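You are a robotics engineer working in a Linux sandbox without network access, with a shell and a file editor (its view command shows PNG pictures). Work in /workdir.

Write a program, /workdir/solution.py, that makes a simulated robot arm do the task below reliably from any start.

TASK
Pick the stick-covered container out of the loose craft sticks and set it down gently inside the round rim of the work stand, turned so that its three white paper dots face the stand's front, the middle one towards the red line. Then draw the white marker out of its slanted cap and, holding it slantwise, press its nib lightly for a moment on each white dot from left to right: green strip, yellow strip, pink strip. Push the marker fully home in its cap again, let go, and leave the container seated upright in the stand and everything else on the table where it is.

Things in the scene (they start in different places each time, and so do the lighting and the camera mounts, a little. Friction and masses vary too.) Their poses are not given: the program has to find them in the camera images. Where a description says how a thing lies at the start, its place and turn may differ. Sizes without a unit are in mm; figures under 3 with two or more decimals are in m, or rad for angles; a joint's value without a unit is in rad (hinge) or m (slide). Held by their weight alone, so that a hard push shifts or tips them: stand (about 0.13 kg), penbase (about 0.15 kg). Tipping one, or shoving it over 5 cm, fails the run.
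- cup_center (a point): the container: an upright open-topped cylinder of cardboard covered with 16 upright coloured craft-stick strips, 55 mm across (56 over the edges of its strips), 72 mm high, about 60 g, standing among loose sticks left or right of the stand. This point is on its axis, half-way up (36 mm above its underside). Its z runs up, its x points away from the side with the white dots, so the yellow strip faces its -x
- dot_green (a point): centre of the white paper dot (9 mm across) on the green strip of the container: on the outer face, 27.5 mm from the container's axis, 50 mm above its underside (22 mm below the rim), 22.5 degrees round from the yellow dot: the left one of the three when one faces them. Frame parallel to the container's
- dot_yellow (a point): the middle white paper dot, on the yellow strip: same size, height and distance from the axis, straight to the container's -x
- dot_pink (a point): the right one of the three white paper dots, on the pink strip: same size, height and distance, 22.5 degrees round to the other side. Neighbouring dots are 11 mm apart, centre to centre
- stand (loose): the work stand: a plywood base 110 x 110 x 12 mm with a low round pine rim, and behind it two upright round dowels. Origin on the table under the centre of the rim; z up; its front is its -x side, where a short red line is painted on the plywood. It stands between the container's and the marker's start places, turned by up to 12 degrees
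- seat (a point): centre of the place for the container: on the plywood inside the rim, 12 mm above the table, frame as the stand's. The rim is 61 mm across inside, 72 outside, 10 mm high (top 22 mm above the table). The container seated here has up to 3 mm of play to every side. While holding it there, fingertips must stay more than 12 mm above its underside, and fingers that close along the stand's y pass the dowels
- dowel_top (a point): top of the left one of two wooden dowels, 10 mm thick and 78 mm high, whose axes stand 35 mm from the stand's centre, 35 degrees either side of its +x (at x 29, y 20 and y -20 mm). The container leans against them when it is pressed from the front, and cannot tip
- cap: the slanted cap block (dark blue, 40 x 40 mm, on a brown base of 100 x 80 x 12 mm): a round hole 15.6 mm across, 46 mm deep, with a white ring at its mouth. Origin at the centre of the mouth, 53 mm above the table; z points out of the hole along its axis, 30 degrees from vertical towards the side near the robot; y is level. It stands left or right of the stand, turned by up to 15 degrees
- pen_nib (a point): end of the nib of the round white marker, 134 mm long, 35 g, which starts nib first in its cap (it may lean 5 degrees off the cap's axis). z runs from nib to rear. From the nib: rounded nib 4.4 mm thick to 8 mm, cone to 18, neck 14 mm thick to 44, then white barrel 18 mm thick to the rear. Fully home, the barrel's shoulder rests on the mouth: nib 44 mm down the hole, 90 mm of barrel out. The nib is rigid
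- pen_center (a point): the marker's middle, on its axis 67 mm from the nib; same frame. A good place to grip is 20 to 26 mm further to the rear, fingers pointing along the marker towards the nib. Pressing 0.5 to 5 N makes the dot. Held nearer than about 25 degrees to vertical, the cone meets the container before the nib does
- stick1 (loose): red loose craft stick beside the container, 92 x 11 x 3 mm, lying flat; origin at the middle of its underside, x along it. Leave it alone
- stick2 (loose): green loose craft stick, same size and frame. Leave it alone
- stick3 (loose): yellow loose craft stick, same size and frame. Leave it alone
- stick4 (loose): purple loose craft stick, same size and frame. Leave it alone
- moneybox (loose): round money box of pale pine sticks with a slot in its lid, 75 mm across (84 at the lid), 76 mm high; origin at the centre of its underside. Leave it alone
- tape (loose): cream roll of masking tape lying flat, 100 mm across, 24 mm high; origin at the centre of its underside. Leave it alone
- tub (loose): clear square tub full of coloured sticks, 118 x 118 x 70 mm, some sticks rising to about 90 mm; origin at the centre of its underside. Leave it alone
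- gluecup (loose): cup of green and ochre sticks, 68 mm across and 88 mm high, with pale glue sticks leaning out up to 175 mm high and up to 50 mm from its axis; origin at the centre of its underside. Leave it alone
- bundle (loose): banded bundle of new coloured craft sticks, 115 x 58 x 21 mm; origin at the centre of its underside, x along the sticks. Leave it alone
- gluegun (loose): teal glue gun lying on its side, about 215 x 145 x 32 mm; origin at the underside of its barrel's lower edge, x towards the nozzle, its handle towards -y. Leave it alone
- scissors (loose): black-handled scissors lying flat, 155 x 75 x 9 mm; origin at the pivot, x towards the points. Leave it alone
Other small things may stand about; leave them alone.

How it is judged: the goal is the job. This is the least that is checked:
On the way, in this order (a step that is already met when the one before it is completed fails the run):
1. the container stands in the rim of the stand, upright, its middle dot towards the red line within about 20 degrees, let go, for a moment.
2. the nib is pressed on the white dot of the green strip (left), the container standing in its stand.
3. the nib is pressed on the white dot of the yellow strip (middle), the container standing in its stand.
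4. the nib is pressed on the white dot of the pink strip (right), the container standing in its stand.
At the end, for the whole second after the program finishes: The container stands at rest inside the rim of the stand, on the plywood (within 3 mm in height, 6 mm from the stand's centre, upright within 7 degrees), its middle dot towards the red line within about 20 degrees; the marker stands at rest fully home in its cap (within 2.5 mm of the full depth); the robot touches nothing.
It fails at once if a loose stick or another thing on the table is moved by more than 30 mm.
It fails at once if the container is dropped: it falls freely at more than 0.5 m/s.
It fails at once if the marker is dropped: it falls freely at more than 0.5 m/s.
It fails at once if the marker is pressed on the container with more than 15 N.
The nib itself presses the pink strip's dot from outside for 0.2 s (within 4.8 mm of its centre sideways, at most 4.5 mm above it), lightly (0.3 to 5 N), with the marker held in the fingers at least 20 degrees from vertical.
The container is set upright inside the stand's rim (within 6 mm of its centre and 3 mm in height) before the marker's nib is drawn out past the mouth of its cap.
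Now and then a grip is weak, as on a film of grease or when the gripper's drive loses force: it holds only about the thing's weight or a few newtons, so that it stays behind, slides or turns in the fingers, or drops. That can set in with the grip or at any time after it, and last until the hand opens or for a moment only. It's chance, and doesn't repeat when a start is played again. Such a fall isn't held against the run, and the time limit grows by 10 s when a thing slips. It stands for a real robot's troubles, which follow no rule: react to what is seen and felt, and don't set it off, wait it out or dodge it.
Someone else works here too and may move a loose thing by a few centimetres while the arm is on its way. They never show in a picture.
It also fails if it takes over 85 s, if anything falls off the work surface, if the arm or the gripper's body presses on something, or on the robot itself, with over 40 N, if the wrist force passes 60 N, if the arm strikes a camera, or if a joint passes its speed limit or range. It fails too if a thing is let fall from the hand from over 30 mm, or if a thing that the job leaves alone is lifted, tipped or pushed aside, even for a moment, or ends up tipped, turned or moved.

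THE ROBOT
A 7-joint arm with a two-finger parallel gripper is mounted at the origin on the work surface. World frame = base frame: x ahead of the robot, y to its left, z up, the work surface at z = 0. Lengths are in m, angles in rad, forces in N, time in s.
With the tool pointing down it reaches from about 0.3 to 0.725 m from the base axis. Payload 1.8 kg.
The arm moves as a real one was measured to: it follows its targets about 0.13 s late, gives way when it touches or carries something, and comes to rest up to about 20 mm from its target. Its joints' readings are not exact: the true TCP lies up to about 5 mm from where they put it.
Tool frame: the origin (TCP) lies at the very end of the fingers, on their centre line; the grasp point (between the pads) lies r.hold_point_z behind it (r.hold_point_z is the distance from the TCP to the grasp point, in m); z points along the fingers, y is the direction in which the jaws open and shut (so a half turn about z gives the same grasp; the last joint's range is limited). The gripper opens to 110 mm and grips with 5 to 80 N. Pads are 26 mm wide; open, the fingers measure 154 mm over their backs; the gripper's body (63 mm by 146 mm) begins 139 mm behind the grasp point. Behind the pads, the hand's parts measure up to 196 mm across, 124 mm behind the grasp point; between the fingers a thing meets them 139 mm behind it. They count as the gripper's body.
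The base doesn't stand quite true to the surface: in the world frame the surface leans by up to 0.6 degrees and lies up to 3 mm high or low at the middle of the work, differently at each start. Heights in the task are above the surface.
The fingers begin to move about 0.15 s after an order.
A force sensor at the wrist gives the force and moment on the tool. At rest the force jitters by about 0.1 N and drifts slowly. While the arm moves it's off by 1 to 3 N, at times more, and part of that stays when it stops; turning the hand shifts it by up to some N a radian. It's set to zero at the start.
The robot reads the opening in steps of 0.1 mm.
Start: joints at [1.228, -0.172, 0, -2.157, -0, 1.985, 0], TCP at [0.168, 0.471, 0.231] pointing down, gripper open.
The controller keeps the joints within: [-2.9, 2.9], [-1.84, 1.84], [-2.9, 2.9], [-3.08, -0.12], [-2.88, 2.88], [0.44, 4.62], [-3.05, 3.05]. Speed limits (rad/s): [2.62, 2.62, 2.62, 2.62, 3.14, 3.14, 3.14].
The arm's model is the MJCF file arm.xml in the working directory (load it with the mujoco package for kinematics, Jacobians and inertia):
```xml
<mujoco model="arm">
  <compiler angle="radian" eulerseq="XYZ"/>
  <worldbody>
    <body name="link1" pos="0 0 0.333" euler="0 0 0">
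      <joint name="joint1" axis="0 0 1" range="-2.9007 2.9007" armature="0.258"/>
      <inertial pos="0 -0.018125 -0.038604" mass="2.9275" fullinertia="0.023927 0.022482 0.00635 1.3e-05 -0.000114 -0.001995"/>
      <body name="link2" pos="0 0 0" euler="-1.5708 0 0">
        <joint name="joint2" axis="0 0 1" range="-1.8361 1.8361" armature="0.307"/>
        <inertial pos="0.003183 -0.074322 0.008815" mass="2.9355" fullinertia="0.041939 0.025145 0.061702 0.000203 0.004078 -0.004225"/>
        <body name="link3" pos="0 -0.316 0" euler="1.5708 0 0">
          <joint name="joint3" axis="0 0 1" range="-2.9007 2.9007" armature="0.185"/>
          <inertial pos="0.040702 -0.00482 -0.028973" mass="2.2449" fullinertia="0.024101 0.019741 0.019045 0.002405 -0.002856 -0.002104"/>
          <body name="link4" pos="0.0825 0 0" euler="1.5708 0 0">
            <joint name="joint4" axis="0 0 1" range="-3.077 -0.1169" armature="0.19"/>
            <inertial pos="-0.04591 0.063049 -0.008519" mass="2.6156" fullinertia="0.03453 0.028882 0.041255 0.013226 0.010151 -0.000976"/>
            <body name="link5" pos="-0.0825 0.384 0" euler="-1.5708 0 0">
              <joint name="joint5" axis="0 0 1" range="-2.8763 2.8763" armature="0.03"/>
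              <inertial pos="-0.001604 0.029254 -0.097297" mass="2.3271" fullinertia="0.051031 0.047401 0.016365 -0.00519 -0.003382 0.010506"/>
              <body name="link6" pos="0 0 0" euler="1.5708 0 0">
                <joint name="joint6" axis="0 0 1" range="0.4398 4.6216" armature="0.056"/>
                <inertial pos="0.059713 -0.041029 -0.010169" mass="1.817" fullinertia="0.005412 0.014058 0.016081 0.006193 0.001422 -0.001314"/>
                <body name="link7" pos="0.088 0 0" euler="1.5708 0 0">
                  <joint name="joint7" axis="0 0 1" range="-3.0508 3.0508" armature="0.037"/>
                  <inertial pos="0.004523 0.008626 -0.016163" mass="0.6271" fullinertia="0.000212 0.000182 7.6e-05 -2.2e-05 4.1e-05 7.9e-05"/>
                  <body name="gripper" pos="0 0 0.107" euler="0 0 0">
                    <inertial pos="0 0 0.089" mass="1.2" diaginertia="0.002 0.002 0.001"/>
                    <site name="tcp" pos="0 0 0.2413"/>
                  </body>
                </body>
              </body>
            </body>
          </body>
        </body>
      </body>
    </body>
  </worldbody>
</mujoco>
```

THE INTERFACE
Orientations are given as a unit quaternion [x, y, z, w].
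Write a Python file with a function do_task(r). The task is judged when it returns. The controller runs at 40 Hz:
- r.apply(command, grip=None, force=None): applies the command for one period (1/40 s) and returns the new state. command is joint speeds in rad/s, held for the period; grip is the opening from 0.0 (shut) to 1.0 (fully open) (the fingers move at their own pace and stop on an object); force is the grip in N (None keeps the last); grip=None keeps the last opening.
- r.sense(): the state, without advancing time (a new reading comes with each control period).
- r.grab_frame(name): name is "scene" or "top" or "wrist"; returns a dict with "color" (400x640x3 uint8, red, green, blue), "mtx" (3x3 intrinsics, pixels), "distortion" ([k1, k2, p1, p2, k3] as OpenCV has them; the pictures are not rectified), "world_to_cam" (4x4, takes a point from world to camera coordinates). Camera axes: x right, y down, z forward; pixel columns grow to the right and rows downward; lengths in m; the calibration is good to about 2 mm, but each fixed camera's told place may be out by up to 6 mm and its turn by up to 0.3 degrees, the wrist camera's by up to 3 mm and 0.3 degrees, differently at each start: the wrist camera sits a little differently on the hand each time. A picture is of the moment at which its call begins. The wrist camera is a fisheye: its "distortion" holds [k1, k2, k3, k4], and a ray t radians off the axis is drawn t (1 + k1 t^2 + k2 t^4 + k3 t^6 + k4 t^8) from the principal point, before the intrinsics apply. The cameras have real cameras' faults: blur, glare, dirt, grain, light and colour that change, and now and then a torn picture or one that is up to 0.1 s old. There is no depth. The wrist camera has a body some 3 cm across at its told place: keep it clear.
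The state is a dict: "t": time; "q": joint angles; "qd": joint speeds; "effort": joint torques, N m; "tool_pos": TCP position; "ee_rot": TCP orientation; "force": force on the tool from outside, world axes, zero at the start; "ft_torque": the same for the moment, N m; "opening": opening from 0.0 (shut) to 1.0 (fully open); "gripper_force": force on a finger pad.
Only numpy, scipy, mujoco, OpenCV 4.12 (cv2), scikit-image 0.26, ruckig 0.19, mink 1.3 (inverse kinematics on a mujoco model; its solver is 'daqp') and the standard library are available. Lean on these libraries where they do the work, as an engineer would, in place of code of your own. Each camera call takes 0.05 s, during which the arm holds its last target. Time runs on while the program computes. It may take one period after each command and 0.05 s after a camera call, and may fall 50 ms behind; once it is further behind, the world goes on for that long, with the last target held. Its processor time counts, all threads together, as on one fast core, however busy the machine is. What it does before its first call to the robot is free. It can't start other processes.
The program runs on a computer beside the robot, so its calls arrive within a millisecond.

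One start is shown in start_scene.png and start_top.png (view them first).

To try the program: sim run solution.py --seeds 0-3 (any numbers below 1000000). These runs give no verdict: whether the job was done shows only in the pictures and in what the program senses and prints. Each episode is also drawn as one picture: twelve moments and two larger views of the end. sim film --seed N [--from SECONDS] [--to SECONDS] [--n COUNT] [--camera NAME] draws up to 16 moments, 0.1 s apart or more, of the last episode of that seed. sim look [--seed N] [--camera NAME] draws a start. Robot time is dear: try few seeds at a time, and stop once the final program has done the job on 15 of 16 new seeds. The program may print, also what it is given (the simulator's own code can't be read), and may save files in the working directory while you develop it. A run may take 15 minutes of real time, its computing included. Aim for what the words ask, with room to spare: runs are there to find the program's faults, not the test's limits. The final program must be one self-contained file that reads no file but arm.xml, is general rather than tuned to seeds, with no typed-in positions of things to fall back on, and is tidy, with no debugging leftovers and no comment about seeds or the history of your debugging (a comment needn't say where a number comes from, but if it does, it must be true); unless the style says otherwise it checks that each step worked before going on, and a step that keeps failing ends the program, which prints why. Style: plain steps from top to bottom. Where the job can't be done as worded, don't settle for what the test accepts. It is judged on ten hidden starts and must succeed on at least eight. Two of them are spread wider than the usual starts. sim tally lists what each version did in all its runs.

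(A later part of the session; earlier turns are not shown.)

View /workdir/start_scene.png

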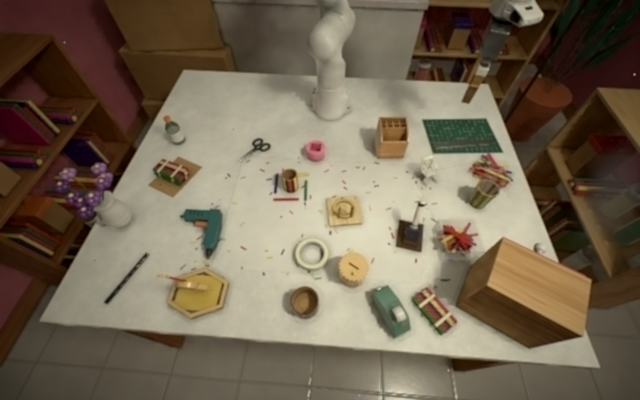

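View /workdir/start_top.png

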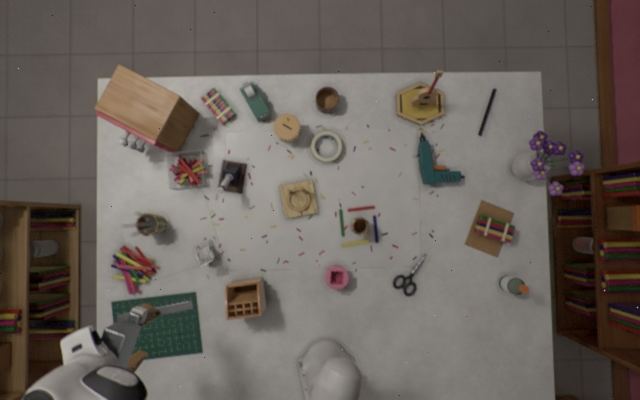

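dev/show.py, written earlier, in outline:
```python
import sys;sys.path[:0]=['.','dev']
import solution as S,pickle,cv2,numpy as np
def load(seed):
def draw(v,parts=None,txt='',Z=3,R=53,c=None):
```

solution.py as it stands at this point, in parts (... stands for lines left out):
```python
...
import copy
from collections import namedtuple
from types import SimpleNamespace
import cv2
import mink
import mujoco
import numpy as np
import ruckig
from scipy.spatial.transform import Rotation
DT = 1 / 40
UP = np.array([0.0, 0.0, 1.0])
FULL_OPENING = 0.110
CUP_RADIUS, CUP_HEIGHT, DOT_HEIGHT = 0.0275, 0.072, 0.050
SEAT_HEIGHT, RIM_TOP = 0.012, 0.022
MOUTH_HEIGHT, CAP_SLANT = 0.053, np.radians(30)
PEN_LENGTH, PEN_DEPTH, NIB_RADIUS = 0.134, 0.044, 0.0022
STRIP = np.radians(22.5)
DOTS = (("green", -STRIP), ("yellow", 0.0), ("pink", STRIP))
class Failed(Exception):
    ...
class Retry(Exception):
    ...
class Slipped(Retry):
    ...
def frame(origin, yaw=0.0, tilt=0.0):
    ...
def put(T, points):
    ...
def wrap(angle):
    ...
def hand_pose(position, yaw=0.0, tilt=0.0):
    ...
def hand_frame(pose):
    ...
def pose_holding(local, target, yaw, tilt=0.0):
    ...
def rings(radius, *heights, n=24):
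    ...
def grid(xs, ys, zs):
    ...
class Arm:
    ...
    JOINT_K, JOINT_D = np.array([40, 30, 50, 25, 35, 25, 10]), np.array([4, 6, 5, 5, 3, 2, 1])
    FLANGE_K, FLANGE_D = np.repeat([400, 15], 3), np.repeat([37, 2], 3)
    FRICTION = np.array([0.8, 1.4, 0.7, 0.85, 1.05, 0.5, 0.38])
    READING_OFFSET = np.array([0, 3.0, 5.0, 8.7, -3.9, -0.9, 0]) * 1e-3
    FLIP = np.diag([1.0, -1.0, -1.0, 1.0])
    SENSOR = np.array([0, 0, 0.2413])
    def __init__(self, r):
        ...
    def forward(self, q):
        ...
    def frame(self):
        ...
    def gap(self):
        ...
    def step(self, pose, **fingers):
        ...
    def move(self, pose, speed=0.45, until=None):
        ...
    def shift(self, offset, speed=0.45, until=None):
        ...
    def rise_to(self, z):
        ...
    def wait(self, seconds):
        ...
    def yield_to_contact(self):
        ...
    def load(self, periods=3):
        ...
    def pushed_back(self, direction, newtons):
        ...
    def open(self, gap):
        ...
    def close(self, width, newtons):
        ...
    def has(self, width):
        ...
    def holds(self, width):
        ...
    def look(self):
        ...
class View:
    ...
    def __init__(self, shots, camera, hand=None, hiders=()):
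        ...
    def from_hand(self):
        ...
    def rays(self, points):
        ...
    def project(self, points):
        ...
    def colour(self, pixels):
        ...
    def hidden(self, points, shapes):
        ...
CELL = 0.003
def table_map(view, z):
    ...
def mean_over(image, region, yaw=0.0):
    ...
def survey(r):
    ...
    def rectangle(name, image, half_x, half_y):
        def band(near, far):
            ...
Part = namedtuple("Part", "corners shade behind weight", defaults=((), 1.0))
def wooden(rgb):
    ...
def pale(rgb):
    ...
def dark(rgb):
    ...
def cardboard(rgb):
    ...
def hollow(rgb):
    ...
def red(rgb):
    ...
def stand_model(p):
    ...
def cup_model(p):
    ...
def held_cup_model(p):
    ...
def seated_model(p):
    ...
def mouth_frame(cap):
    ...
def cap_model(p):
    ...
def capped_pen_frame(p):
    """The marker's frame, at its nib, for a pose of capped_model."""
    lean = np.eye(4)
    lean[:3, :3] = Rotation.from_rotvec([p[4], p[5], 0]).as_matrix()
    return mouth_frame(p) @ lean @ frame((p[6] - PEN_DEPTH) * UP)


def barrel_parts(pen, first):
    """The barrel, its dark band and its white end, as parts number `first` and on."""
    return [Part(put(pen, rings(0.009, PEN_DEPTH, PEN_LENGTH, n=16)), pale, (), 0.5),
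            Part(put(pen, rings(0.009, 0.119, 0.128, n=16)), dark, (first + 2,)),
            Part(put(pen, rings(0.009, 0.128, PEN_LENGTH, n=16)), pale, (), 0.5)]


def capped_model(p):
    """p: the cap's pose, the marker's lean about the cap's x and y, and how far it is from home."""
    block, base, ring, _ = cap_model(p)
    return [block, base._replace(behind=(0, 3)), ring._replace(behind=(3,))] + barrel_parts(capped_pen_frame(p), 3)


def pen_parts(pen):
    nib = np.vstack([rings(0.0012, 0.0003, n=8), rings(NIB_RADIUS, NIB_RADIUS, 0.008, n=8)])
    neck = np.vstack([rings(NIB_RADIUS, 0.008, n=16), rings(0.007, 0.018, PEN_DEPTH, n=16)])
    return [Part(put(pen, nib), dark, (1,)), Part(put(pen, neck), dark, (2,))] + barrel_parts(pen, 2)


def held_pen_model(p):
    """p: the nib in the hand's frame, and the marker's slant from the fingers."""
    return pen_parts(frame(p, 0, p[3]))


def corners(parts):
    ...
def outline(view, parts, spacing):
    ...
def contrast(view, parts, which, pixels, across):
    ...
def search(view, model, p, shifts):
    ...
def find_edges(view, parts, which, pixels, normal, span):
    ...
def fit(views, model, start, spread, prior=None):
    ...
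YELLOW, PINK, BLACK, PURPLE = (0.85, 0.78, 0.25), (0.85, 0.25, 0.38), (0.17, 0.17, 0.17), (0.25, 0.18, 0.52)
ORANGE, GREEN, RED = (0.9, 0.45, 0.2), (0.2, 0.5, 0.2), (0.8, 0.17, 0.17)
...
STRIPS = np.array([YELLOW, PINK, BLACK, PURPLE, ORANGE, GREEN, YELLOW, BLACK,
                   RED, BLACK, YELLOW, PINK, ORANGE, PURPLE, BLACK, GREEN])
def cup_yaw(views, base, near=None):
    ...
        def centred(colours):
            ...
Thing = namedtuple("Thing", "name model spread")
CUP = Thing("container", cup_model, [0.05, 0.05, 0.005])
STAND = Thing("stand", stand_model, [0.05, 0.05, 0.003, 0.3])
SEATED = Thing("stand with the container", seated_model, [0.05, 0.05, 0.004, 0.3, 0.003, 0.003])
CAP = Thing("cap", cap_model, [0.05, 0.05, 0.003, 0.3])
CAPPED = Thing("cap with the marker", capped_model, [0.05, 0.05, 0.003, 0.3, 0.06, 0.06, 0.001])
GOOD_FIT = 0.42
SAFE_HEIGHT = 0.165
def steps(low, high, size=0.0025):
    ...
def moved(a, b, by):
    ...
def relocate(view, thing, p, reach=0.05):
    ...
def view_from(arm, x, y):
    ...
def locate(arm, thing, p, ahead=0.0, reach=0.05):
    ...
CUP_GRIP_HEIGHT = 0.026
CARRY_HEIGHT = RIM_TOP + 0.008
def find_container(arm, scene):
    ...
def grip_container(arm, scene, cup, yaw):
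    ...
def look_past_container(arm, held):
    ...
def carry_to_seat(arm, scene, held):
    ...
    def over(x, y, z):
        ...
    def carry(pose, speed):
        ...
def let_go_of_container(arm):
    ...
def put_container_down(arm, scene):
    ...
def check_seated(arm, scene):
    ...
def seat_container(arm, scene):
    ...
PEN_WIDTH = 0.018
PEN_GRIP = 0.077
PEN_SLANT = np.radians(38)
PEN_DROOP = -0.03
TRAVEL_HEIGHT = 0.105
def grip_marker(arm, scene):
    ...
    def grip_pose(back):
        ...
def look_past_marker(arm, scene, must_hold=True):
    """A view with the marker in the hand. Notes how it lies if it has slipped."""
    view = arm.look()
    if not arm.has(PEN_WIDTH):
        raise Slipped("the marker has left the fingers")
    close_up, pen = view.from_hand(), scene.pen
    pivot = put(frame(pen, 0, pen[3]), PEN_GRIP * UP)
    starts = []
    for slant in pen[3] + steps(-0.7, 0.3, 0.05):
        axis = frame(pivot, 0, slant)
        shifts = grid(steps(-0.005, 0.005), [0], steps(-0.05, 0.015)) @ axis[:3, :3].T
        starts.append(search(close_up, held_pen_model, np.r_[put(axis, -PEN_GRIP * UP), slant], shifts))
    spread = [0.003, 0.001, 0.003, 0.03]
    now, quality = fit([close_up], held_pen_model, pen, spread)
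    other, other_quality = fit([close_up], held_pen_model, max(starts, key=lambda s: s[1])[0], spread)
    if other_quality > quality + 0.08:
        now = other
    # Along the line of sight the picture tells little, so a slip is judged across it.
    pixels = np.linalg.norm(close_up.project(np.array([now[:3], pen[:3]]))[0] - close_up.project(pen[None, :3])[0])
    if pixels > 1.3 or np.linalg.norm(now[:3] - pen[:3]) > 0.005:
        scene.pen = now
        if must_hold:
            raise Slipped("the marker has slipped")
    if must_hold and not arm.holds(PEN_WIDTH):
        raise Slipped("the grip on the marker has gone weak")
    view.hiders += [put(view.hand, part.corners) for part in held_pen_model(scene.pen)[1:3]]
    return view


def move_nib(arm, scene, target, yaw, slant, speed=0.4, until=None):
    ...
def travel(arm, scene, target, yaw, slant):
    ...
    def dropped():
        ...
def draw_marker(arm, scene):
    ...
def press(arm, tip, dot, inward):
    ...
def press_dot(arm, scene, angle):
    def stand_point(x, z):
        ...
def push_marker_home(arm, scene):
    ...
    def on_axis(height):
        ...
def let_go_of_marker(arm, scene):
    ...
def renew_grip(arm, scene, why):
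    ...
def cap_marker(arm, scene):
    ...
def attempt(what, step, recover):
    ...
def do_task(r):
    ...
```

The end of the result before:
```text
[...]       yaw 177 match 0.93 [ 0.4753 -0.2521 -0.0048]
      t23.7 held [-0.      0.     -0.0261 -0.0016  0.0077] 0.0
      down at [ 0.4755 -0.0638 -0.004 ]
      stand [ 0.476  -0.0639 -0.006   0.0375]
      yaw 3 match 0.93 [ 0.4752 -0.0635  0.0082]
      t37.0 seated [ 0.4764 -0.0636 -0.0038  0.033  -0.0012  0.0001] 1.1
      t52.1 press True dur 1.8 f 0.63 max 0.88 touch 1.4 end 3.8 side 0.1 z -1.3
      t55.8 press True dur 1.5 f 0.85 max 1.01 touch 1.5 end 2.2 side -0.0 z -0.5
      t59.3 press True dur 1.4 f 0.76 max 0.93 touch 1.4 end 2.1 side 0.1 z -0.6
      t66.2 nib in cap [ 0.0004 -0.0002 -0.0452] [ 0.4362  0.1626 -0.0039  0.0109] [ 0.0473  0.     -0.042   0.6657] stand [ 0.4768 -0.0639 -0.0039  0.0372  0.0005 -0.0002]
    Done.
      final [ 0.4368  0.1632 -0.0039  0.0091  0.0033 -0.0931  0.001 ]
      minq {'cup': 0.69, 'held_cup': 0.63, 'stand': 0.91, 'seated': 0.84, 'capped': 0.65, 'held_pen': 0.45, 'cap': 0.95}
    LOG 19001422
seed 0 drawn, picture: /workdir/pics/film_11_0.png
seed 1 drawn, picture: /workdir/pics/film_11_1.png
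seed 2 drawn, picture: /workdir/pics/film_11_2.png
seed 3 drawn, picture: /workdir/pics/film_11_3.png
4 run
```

```bash
cd /workdir; python - <<'E'
import sys;sys.path[:0]=['.','dev']
from show import *
for sd in (0,1,2,3):
    L=load(sd);print(sd)
    for f in L['fits']:
        if f['model']=='held_cup_model': print(f['views'],f['start'],f['p'],round(f['q'],2))
    g=np.array([[s['t'],s['opening']*110,s['gripper_force']] for _,s in L['steps']])
    for k in np.where((g[1:,1]<72)&(g[:-1,1]>=72))[0]:
        print(g[k,0].round(1),g[k:k+28:2,1].round(1),g[k:k+28:2,2].round(0))
E
python dev/show.py 0 3 11; cp data/m.png data/m2.png;python dev/show.py 1 3 11;python -c "
import cv2,numpy as np;cv2.imwrite('data/m.png',np.vstack([cv2.imread('data/m2.png'),cv2.imread('data/m.png')]))"
```

View /workdir/data/m.png

```text
0
[4] [ 0.0004 -0.0003 -0.0262  0.      0.    ] [ 0.0002  0.     -0.0263 -0.0021  0.0033] 0.67
[5] [-0.0023  0.     -0.0338 -0.0021  0.0033] [-0.0013 -0.0002 -0.0295 -0.0052 -0.0026] 0.69
[6] [-0.0023  0.     -0.0313 -0.0021  0.0033] [-0.0014  0.0001 -0.0285 -0.0059 -0.0057] 0.71
[7] [-0.0073  0.     -0.0413 -0.0021  0.0033] [-0.006  -0.0001 -0.0338 -0.0321 -0.0238] 0.62
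[12] [ 0.0001 -0.0002 -0.026   0.      0.    ] [ 0.0001  0.     -0.0261  0.0007  0.0054] 0.71
[13] [-0.0024  0.     -0.0311  0.0007  0.0054] [-0.0009 -0.0002 -0.0284  0.0016 -0.003 ] 0.73
[14] [-0.0024  0.     -0.0311  0.0007  0.0054] [-0.0009 -0.0002 -0.0283  0.0007  0.0044] 0.73
[15] [-0.0049  0.     -0.0361  0.0007  0.0054] [-0.0044 -0.0002 -0.0314 -0.0265 -0.0156] 0.64
[24] [ 0.     -0.0004 -0.0262  0.      0.    ] [ 0.0001  0.     -0.0263  0.0005  0.014 ] 0.7
[25] [-0.0024  0.     -0.0313  0.0005  0.014 ] [-0.0011 -0.0002 -0.0285 -0.0013  0.0056] 0.72
[26] [-0.0024  0.     -0.0313  0.0005  0.014 ] [-0.0011 -0.0002 -0.0285 -0.0012  0.0081] 0.72
[27] [-0.0049  0.     -0.0363  0.0005  0.014 ] [-0.0048 -0.0002 -0.0318 -0.0283 -0.0148] 0.63
9.7 [73.  66.1 62.2 59.1 56.4 53.9 52.8 52.8 52.8 52.8 52.8 52.8 52.8 52.8] [ 0.  0.  0.  0.  0.  8. 25. 25. 25. 25. 25. 25. 25. 25.]
27.9 [73.  66.1 62.2 59.1 56.4 53.9 52.8 52.8 52.8 52.8 52.8 52.8 52.8 52.8] [ 0.  0.  0.  0.  0.  9. 25. 25. 25. 25. 25. 25. 25. 25.]
44.0 [73.  66.1 62.2 59.1 56.4 53.9 52.8 52.8 53.  54.3 54.3 54.4 54.4 54.4] [ 0.  0.  0.  0.  0.  9. 25. 25. 18.  5.  4.  4.  4.  4.]
53.7 [73.  66.1 62.2 59.1 56.4 53.9 52.6 52.6 52.6 52.6 52.6 52.6 52.6 52.6] [ 0.  0.  0.  0.  0.  9. 25. 25. 25. 25. 25. 25. 25. 25.]
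1
[4] [ 0.0002  0.     -0.0262  0.      0.1776] [ 0.0003  0.     -0.0262 -0.0008  0.158 ] 0.82
[5] [-0.0022  0.     -0.0312 -0.0008  0.158 ] [-0.0005  0.     -0.0276 -0.003   0.1554] 0.8
[6] [-0.0022  0.     -0.0312 -0.0008  0.158 ] [-0.0008  0.0001 -0.0278  0.0021  0.1529] 0.71
[7] [-0.0072  0.     -0.0412 -0.0008  0.158 ] [-0.0057 -0.0002 -0.0332 -0.0255  0.1455] 0.55
[12] [ 0.0001 -0.0001 -0.0262  0.      0.    ] [ 0.0001  0.     -0.0262 -0.0008 -0.0052] 0.7
[13] [-0.0049  0.     -0.0362 -0.0008 -0.0052] [-0.0021 -0.     -0.0291 -0.0137 -0.0158] 0.68
[14] [-0.0049  0.     -0.0362 -0.0008 -0.0052] [-0.0023  0.     -0.0293 -0.0145 -0.0251] 0.68
[15] [-0.0074  0.     -0.0412 -0.0008 -0.0052] [-0.0064 -0.0002 -0.0332 -0.0427 -0.0312] 0.64
[20] [ 0.0001  0.0001 -0.0261  0.      0.    ] [-0.      0.     -0.0261 -0.0014 -0.0132] 0.63
[21] [-0.0025  0.     -0.0336 -0.0014 -0.0132] [-0.0018  0.0001 -0.0284 -0.012  -0.0232] 0.64
[22] [-0.005   0.     -0.0361 -0.0014 -0.0132] [-0.002   0.     -0.029  -0.0112 -0.0208] 0.7
[23] [-0.0075  0.     -0.0411 -0.0014 -0.0132] [-0.0068 -0.0001 -0.0336 -0.0425 -0.0462] 0.63
9.4 [73.  66.1 62.2 59.1 56.4 53.9 53.1 53.1 53.1 53.1 53.1 53.1 53.1 53.1] [ 0.  0.  0.  0.  0.  8. 25. 25. 25. 25. 25. 25. 25. 25.]
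27.2 [73.  66.1 62.2 59.1 56.4 53.9 52.8 52.8 52.8 52.8 52.8 52.8 52.8 52.8] [ 0.  0.  0.  0.  0.  9. 25. 25. 25. 25. 25. 25. 25. 25.]
43.3 [73.  66.1 62.2 59.1 56.4 53.9 52.8 52.8 52.8 52.8 52.8 52.8 52.8 52.8] [ 0.  0.  0.  0.  0.  8. 25. 25. 25. 25. 25. 25. 25. 25.]
59.4 [73.  66.1 62.2 59.1 56.4 53.9 52.8 52.8 52.9 54.3 54.4] [ 0.  0.  0.  0.  0.  8. 25. 25. 18.  4.  3.]
2
[4] [ 0.0003  0.0001 -0.0262  0.      0.    ] [ 0.0002  0.     -0.0264 -0.0015 -0.0143] 0.69
[5] [-0.0023  0.     -0.0339 -0.0015 -0.0143] [-0.0012 -0.0001 -0.0296 -0.0027 -0.0229] 0.72
[6] [-0.0023  0.     -0.0339 -0.0015 -0.0143] [-0.0015 -0.0002 -0.0293 -0.0034 -0.0113] 0.72
[7] [-0.0048  0.     -0.0364 -0.0015 -0.0143] [-0.0028 -0.0001 -0.0306 -0.0131 -0.0229] 0.6
[12] [-0.0002  0.0001 -0.0261  0.      0.    ] [-0.0002  0.     -0.0261 -0.0013 -0.0063] 0.69
[13] [-0.0027  0.     -0.0336 -0.0013 -0.0063] [-0.0014 -0.     -0.0283 -0.0053 -0.0174] 0.69
[14] [-0.0027  0.     -0.0336 -0.0013 -0.0063] [-0.0014 -0.     -0.0283 -0.0043 -0.0168] 0.72
[15] [-0.0052  0.     -0.0361 -0.0013 -0.0063] [-0.0042  0.     -0.0302 -0.03   -0.0228] 0.62
[24] [-0.0006 -0.0001 -0.0261  0.      0.    ] [ 0.004   0.0036 -0.0261  0.0005  0.0063] 0.37
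9.2 [73.  66.1 62.2 59.1 56.4 53.9 52.8 52.8 52.8 52.8 52.8 52.8 52.8 52.8] [ 0.  0.  0.  0.  0.  8. 25. 25. 25. 25. 25. 25. 25. 25.]
26.4 [73.  66.1 62.2 59.1 56.4 53.9 52.9 52.9 52.9 52.9 52.9 52.9 52.9 52.9] [ 0.  0.  0.  0.  0.  8. 25. 25. 25. 25. 25. 25. 25. 25.]
50.2 [73.  66.1 62.2 59.1 56.4 53.9 53.  53.  53.  53.  53.  53.  53.  53. ] [ 0.  0.  0.  0.  0.  8. 25. 25. 25. 25. 25. 25. 25. 25.]
3
[8] [ 0.0001 -0.0003 -0.0261  0.      0.    ] [-0.      0.     -0.0261 -0.0016  0.0077] 0.64
[9] [-0.0025  0.     -0.0336 -0.0016  0.0077] [-0.0015 -0.0002 -0.0283 -0.0088  0.004 ] 0.65
[10] [-0.0025  0.     -0.0336 -0.0016  0.0077] [-0.0023 -0.0001 -0.0293 -0.0187  0.0062] 0.73
[11] [-0.0025  0.     -0.0336 -0.0016  0.0077] [-0.0018 -0.0001 -0.0288 -0.0136  0.0051] 0.63
10.0 [73.  66.1 62.2 59.1 56.4 53.9 52.8 52.8 52.8 53.6 54.3 54.3 54.4 54.4] [ 0.  0.  0.  0.  0.  8. 25. 25. 25. 10.  4.  4.  4.  4.]
23.0 [73.  66.1 62.2 59.1 56.4 53.9 52.6 52.6 52.6 52.6 52.6 52.6 52.6 52.6] [ 0.  0.  0.  0.  0.  8. 25. 25. 25. 25. 25. 25. 25. 25.]
40.4 [77.  63.1 51.4 47.1 45.7 45.2 45.1 45.  45.  45.  45.  45.  45.  45. ] [0. 0. 0. 0. 0. 0. 0. 0. 0. 0. 0. 0. 0. 0.]
```

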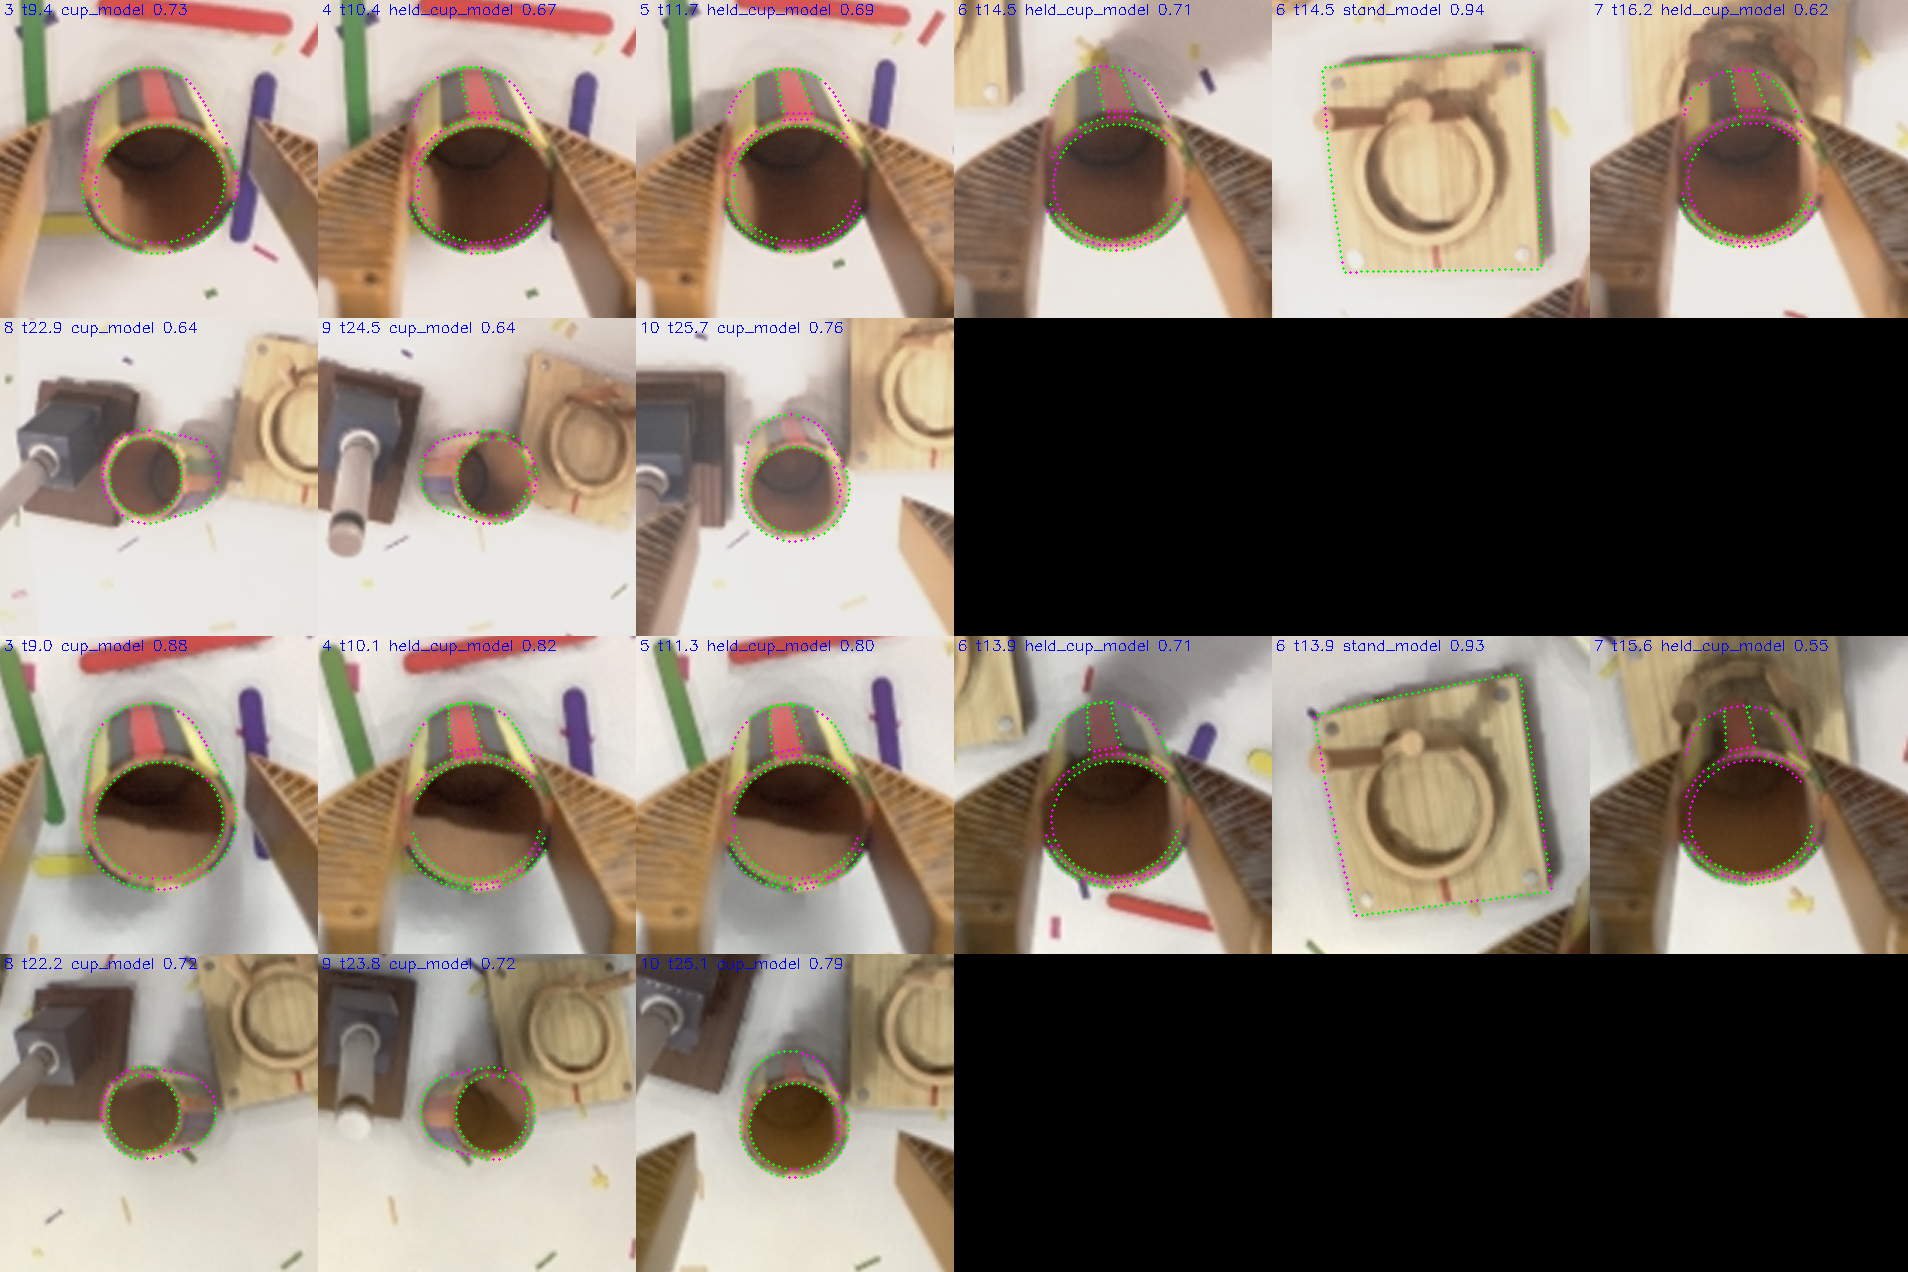

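```bash
cd /workdir; cat > dev/t_slip.py <<'E'
import sys;sys.path[:0]=['.','dev']
from show import *;from solution import *
def chk(v,held):
    u=v.from_hand();sp=[0.002,0.001,0.002,0.01,0.05]
    now,q=fit([u],held_cup_model,held,sp)
    rim=lambda p:u.project(put(frame(p,0,p[3]),[[0,0,0],[0,0,CUP_HEIGHT]]))
    return (now-held)[[0,2,3]]*1e3,q,np.linalg.norm(rim(now)-rim(held),axis=1)
for sd in (0,1,2,3):
    L=load(sd);held=None
    for f in L['fits']:
        if f['model']=='held_cup_model':
            if f['spread'][0]==.004: held=f['p'].copy();held[1]=0;continue
            v=L['V'][f['views'][0]];v.hiders=v.hiders[:2]
            d,q,px=chk(v,held);print(sd,f['views'],d.round(1),round(q,2),px.round(1),'| fake',*[f"{o[1]:.2f}/{o[2].max():.1f}" for o in (chk(v,held+[0,0,z,0,0]) for z in (.003,.005,.008,.012,.02,.03))])
L=load(3)
for f in L['fits']:
    if f['model']=='held_pen_model': print(f['views'],f['start'],f['p'],round(f['q'],2))
    if f['model']=='capped_model': print('      capped',f['views'],f['p'],round(f['q'],2))
E
python dev/t_slip.py; python dev/show.py 3 12 40
```

View /workdir/data/m.png

```text
0 [5] [-0.5 -1.  -2.3] 0.71 [0.1 0.1] | fake 0.69/1.3 0.67/2.1 0.43/1.8 0.47/3.0 0.33/3.3 0.18/0.1
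0 [6] [-0.7 -0.7 -1.5] 0.72 [0.4 0.4] | fake 0.70/1.0 0.71/1.8 0.71/3.1 0.43/2.7 0.26/3.2 0.17/0.9
0 [7] [-0.4 -0.6  1.4] 0.65 [0.2 0.4] | fake 0.63/1.1 0.65/1.9 0.63/3.2 0.42/2.8 0.21/3.2 0.20/0.3
0 [13] [-0.2 -0.7  1.3] 0.74 [0. 0.] | fake 0.72/1.2 0.72/2.0 0.72/3.3 0.46/3.0 0.26/3.5 0.17/0.6
0 [14] [-0.4 -0.7 -0.7] 0.72 [0.1 0. ] | fake 0.71/1.2 0.72/2.0 0.72/3.3 0.46/2.9 0.25/3.7 0.19/0.3
0 [15] [-0.2 -0.6  1. ] 0.66 [0. 0.] | fake 0.65/1.2 0.66/2.1 0.64/3.4 0.40/3.0 0.19/0.3 0.20/0.2
0 [25] [-0.4 -0.7 -0.8] 0.73 [0.1 0. ] | fake 0.70/1.2 0.72/2.0 0.71/3.3 0.46/2.9 0.26/3.3 0.15/0.5
0 [26] [-0.4 -0.7 -1.2] 0.72 [0.1 0.1] | fake 0.73/1.2 0.72/2.0 0.72/3.3 0.48/2.9 0.28/3.4 0.16/0.2
0 [27] [-0.3 -0.6 -0.7] 0.64 [0.1 0. ] | fake 0.64/1.2 0.64/2.0 0.63/3.4 0.37/3.0 0.18/0.4 0.15/0.6
1 [5] [-0.2 -0.2 -1.9] 0.78 [0.1 0.1] | fake 0.80/1.2 0.78/2.0 0.77/3.3 0.54/2.7 0.33/3.1 0.21/0.6
1 [6] [-0.5 -0.2  2.2] 0.71 [0.3 0.5] | fake 0.73/0.8 0.72/1.6 0.45/0.8 0.48/2.4 0.32/3.2 0.21/0.4
1 [7] [-0.5 -0.1  1.7] 0.61 [0.3 0.5] | fake 0.63/0.8 0.66/1.6 0.66/3.0 0.41/2.5 0.21/2.7 0.21/1.1
1 [13] [-0.3  0.  -4.1] 0.69 [0.2 0. ] | fake 0.68/1.2 0.69/2.1 0.67/3.4 0.46/3.0 0.25/3.3 0.19/0.6
1 [14] [-0.4 -0.1 -5.7] 0.7 [0.3 0. ] | fake 0.68/1.2 0.68/2.1 0.71/3.3 0.44/2.9 0.26/2.9 0.22/0.2
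1 [15] [-0.3 -0.1 -3.9] 0.63 [0.2 0.1] | fake 0.63/1.3 0.63/2.1 0.60/3.4 0.41/3.0 0.25/1.0 0.20/0.4
1 [21] [-0.5 -0.3 -5.9] 0.65 [0.3 0.1] | fake 0.63/1.2 0.65/2.0 0.68/3.3 0.42/2.8 0.23/2.5 0.25/0.2
1 [22] [-0.5 -0.3 -5.5] 0.7 [0.3 0.1] | fake 0.70/1.3 0.70/2.1 0.71/3.3 0.48/2.9 0.26/1.9 0.25/0.6
1 [23] [-0.  -0.1 -1.5] 0.64 [0.1 0.2] | fake 0.65/1.3 0.65/2.1 0.62/3.4 0.41/3.1 0.24/0.5 0.18/0.3
2 [5] [-0.5 -0.9 -1.3] 0.71 [0.1 0. ] | fake 0.69/1.2 0.64/2.0 0.66/3.2 0.47/2.9 0.35/5.0 0.17/0.2
2 [6] [-0.7 -0.9 -1.4] 0.71 [0.3 0.1] | fake 0.71/1.0 0.69/1.8 0.47/1.0 0.51/2.7 0.37/5.5 0.16/0.2
2 [7] [-0.6 -0.6 -1.4] 0.65 [0.3 0.2] | fake 0.64/1.0 0.65/1.8 0.64/3.1 0.44/2.7 0.21/2.8 0.18/0.4
2 [13] [-0.2 -0.1 -2.8] 0.69 [0.1 0. ] | fake 0.70/1.2 0.69/2.1 0.45/1.4 0.51/3.0 0.50/6.6 0.19/0.4
2 [14] [-0.2 -0.1 -2.4] 0.7 [0.1 0. ] | fake 0.71/1.2 0.72/2.0 0.46/1.4 0.52/3.0 0.34/5.5 0.18/0.6
2 [15] [-0.1  0.1 -1.5] 0.61 [0.1 0. ] | fake 0.62/1.2 0.64/2.1 0.38/1.4 0.39/3.0 0.20/1.3 0.18/0.9
3 [9] [-0.5 -0.2 -5.9] 0.68 [0.3 0.1] | fake 0.65/1.2 0.68/2.0 0.67/3.3 0.37/2.5 0.25/2.1 0.23/0.5
3 [10] [ -1.   -0.9 -11. ] 0.66 [0.5 0.2] | fake 0.64/1.4 0.60/2.2 0.43/1.1 0.52/2.9 0.29/2.8 0.22/1.4
3 [11] [-0.4 -0.5 -5.8] 0.6 [0.1 0.3] | fake 0.62/1.4 0.60/2.2 0.40/1.4 0.43/3.0 0.19/1.3 0.22/0.0
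      capped [14] [ 0.4345  0.1516 -0.0038  0.1398 -0.0021  0.0354 -0.0001] 0.29
      capped [14] [ 0.4371  0.1629 -0.0038  0.0111  0.0106 -0.0595 -0.    ] 0.72
      capped [15] [ 0.4362  0.1627 -0.0038  0.0153  0.0067 -0.0573 -0.0002] 0.75
      capped [14, 15] [ 0.4366  0.1629 -0.0038  0.0131  0.0087 -0.0587 -0.0002] 0.73
      capped [16] [ 0.4366  0.1629 -0.0038  0.0108  0.0103 -0.0633 -0.0003] 0.71
      capped [16] [ 0.4366  0.1629 -0.0038  0.0109  0.0098 -0.0632 -0.0003] 0.71
      capped [17] [ 0.4366  0.1627 -0.0038  0.0139  0.0085 -0.065  -0.0004] 0.65
      capped [18] [ 0.4365  0.1627 -0.0038  0.0126  0.0257 -0.0661 -0.0004] 0.79
[19] [ 0.0473  0.     -0.042   0.6657] [ 0.0465  0.0003 -0.0433  0.6643] 0.67
[19] [ 0.0454  0.     -0.0373  0.6157] [ 0.0458  0.0005 -0.0391  0.6085] 0.65
[20] [ 0.0473  0.     -0.042   0.6657] [ 0.0464  0.0003 -0.0438  0.6665] 0.65
[20] [ 0.0455  0.     -0.0614  0.4657] [ 0.0454 -0.0001 -0.0625  0.4489] 0.32
[21] [ 0.0473  0.     -0.042   0.6657] [ 0.0462  0.0003 -0.0439  0.6646] 0.63
[21] [ 0.0455  0.     -0.0614  0.4657] [ 0.0461  0.     -0.0623  0.4488] 0.35
[22] [ 0.0473  0.     -0.042   0.6657] [ 0.0465  0.0002 -0.0433  0.6652] 0.65
[22] [ 0.0227  0.     -0.0629  0.2157] [ 0.0229 -0.0004 -0.0632  0.2158] 0.36
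[23] [ 0.0473  0.     -0.042   0.6657] [ 0.0462  0.0003 -0.0439  0.6646] 0.55
[23] [ 0.0227  0.     -0.0629  0.2157] [ 0.0227 -0.0005 -0.0632  0.2076] 0.35
[24] [ 0.0473  0.     -0.042   0.6657] [ 0.046   0.0005 -0.0439  0.6601] 0.56
[24] [ 0.0227  0.     -0.0629  0.2157] [ 0.023  -0.0004 -0.0629  0.2171] 0.34
[25] [ 0.0473  0.     -0.042   0.6657] [ 0.0464  0.0003 -0.0434  0.6637] 0.66
[25] [ 0.0454  0.     -0.0373  0.6157] [ 0.0462  0.0004 -0.0386  0.6104] 0.67
[26] [ 0.0473  0.     -0.042   0.6657] [ 0.0458  0.0002 -0.0438  0.6584] 0.45
[26] [ 0.0227  0.     -0.0629  0.2157] [ 0.0227 -0.0005 -0.0635  0.2111] 0.33
      capped [27] [ 0.4367  0.1632 -0.0039  0.0092  0.0028 -0.0958  0.0005] 0.69
      capped [27] [ 0.4368  0.1632 -0.0039  0.0091  0.0033 -0.0931  0.001 ] 0.69
```

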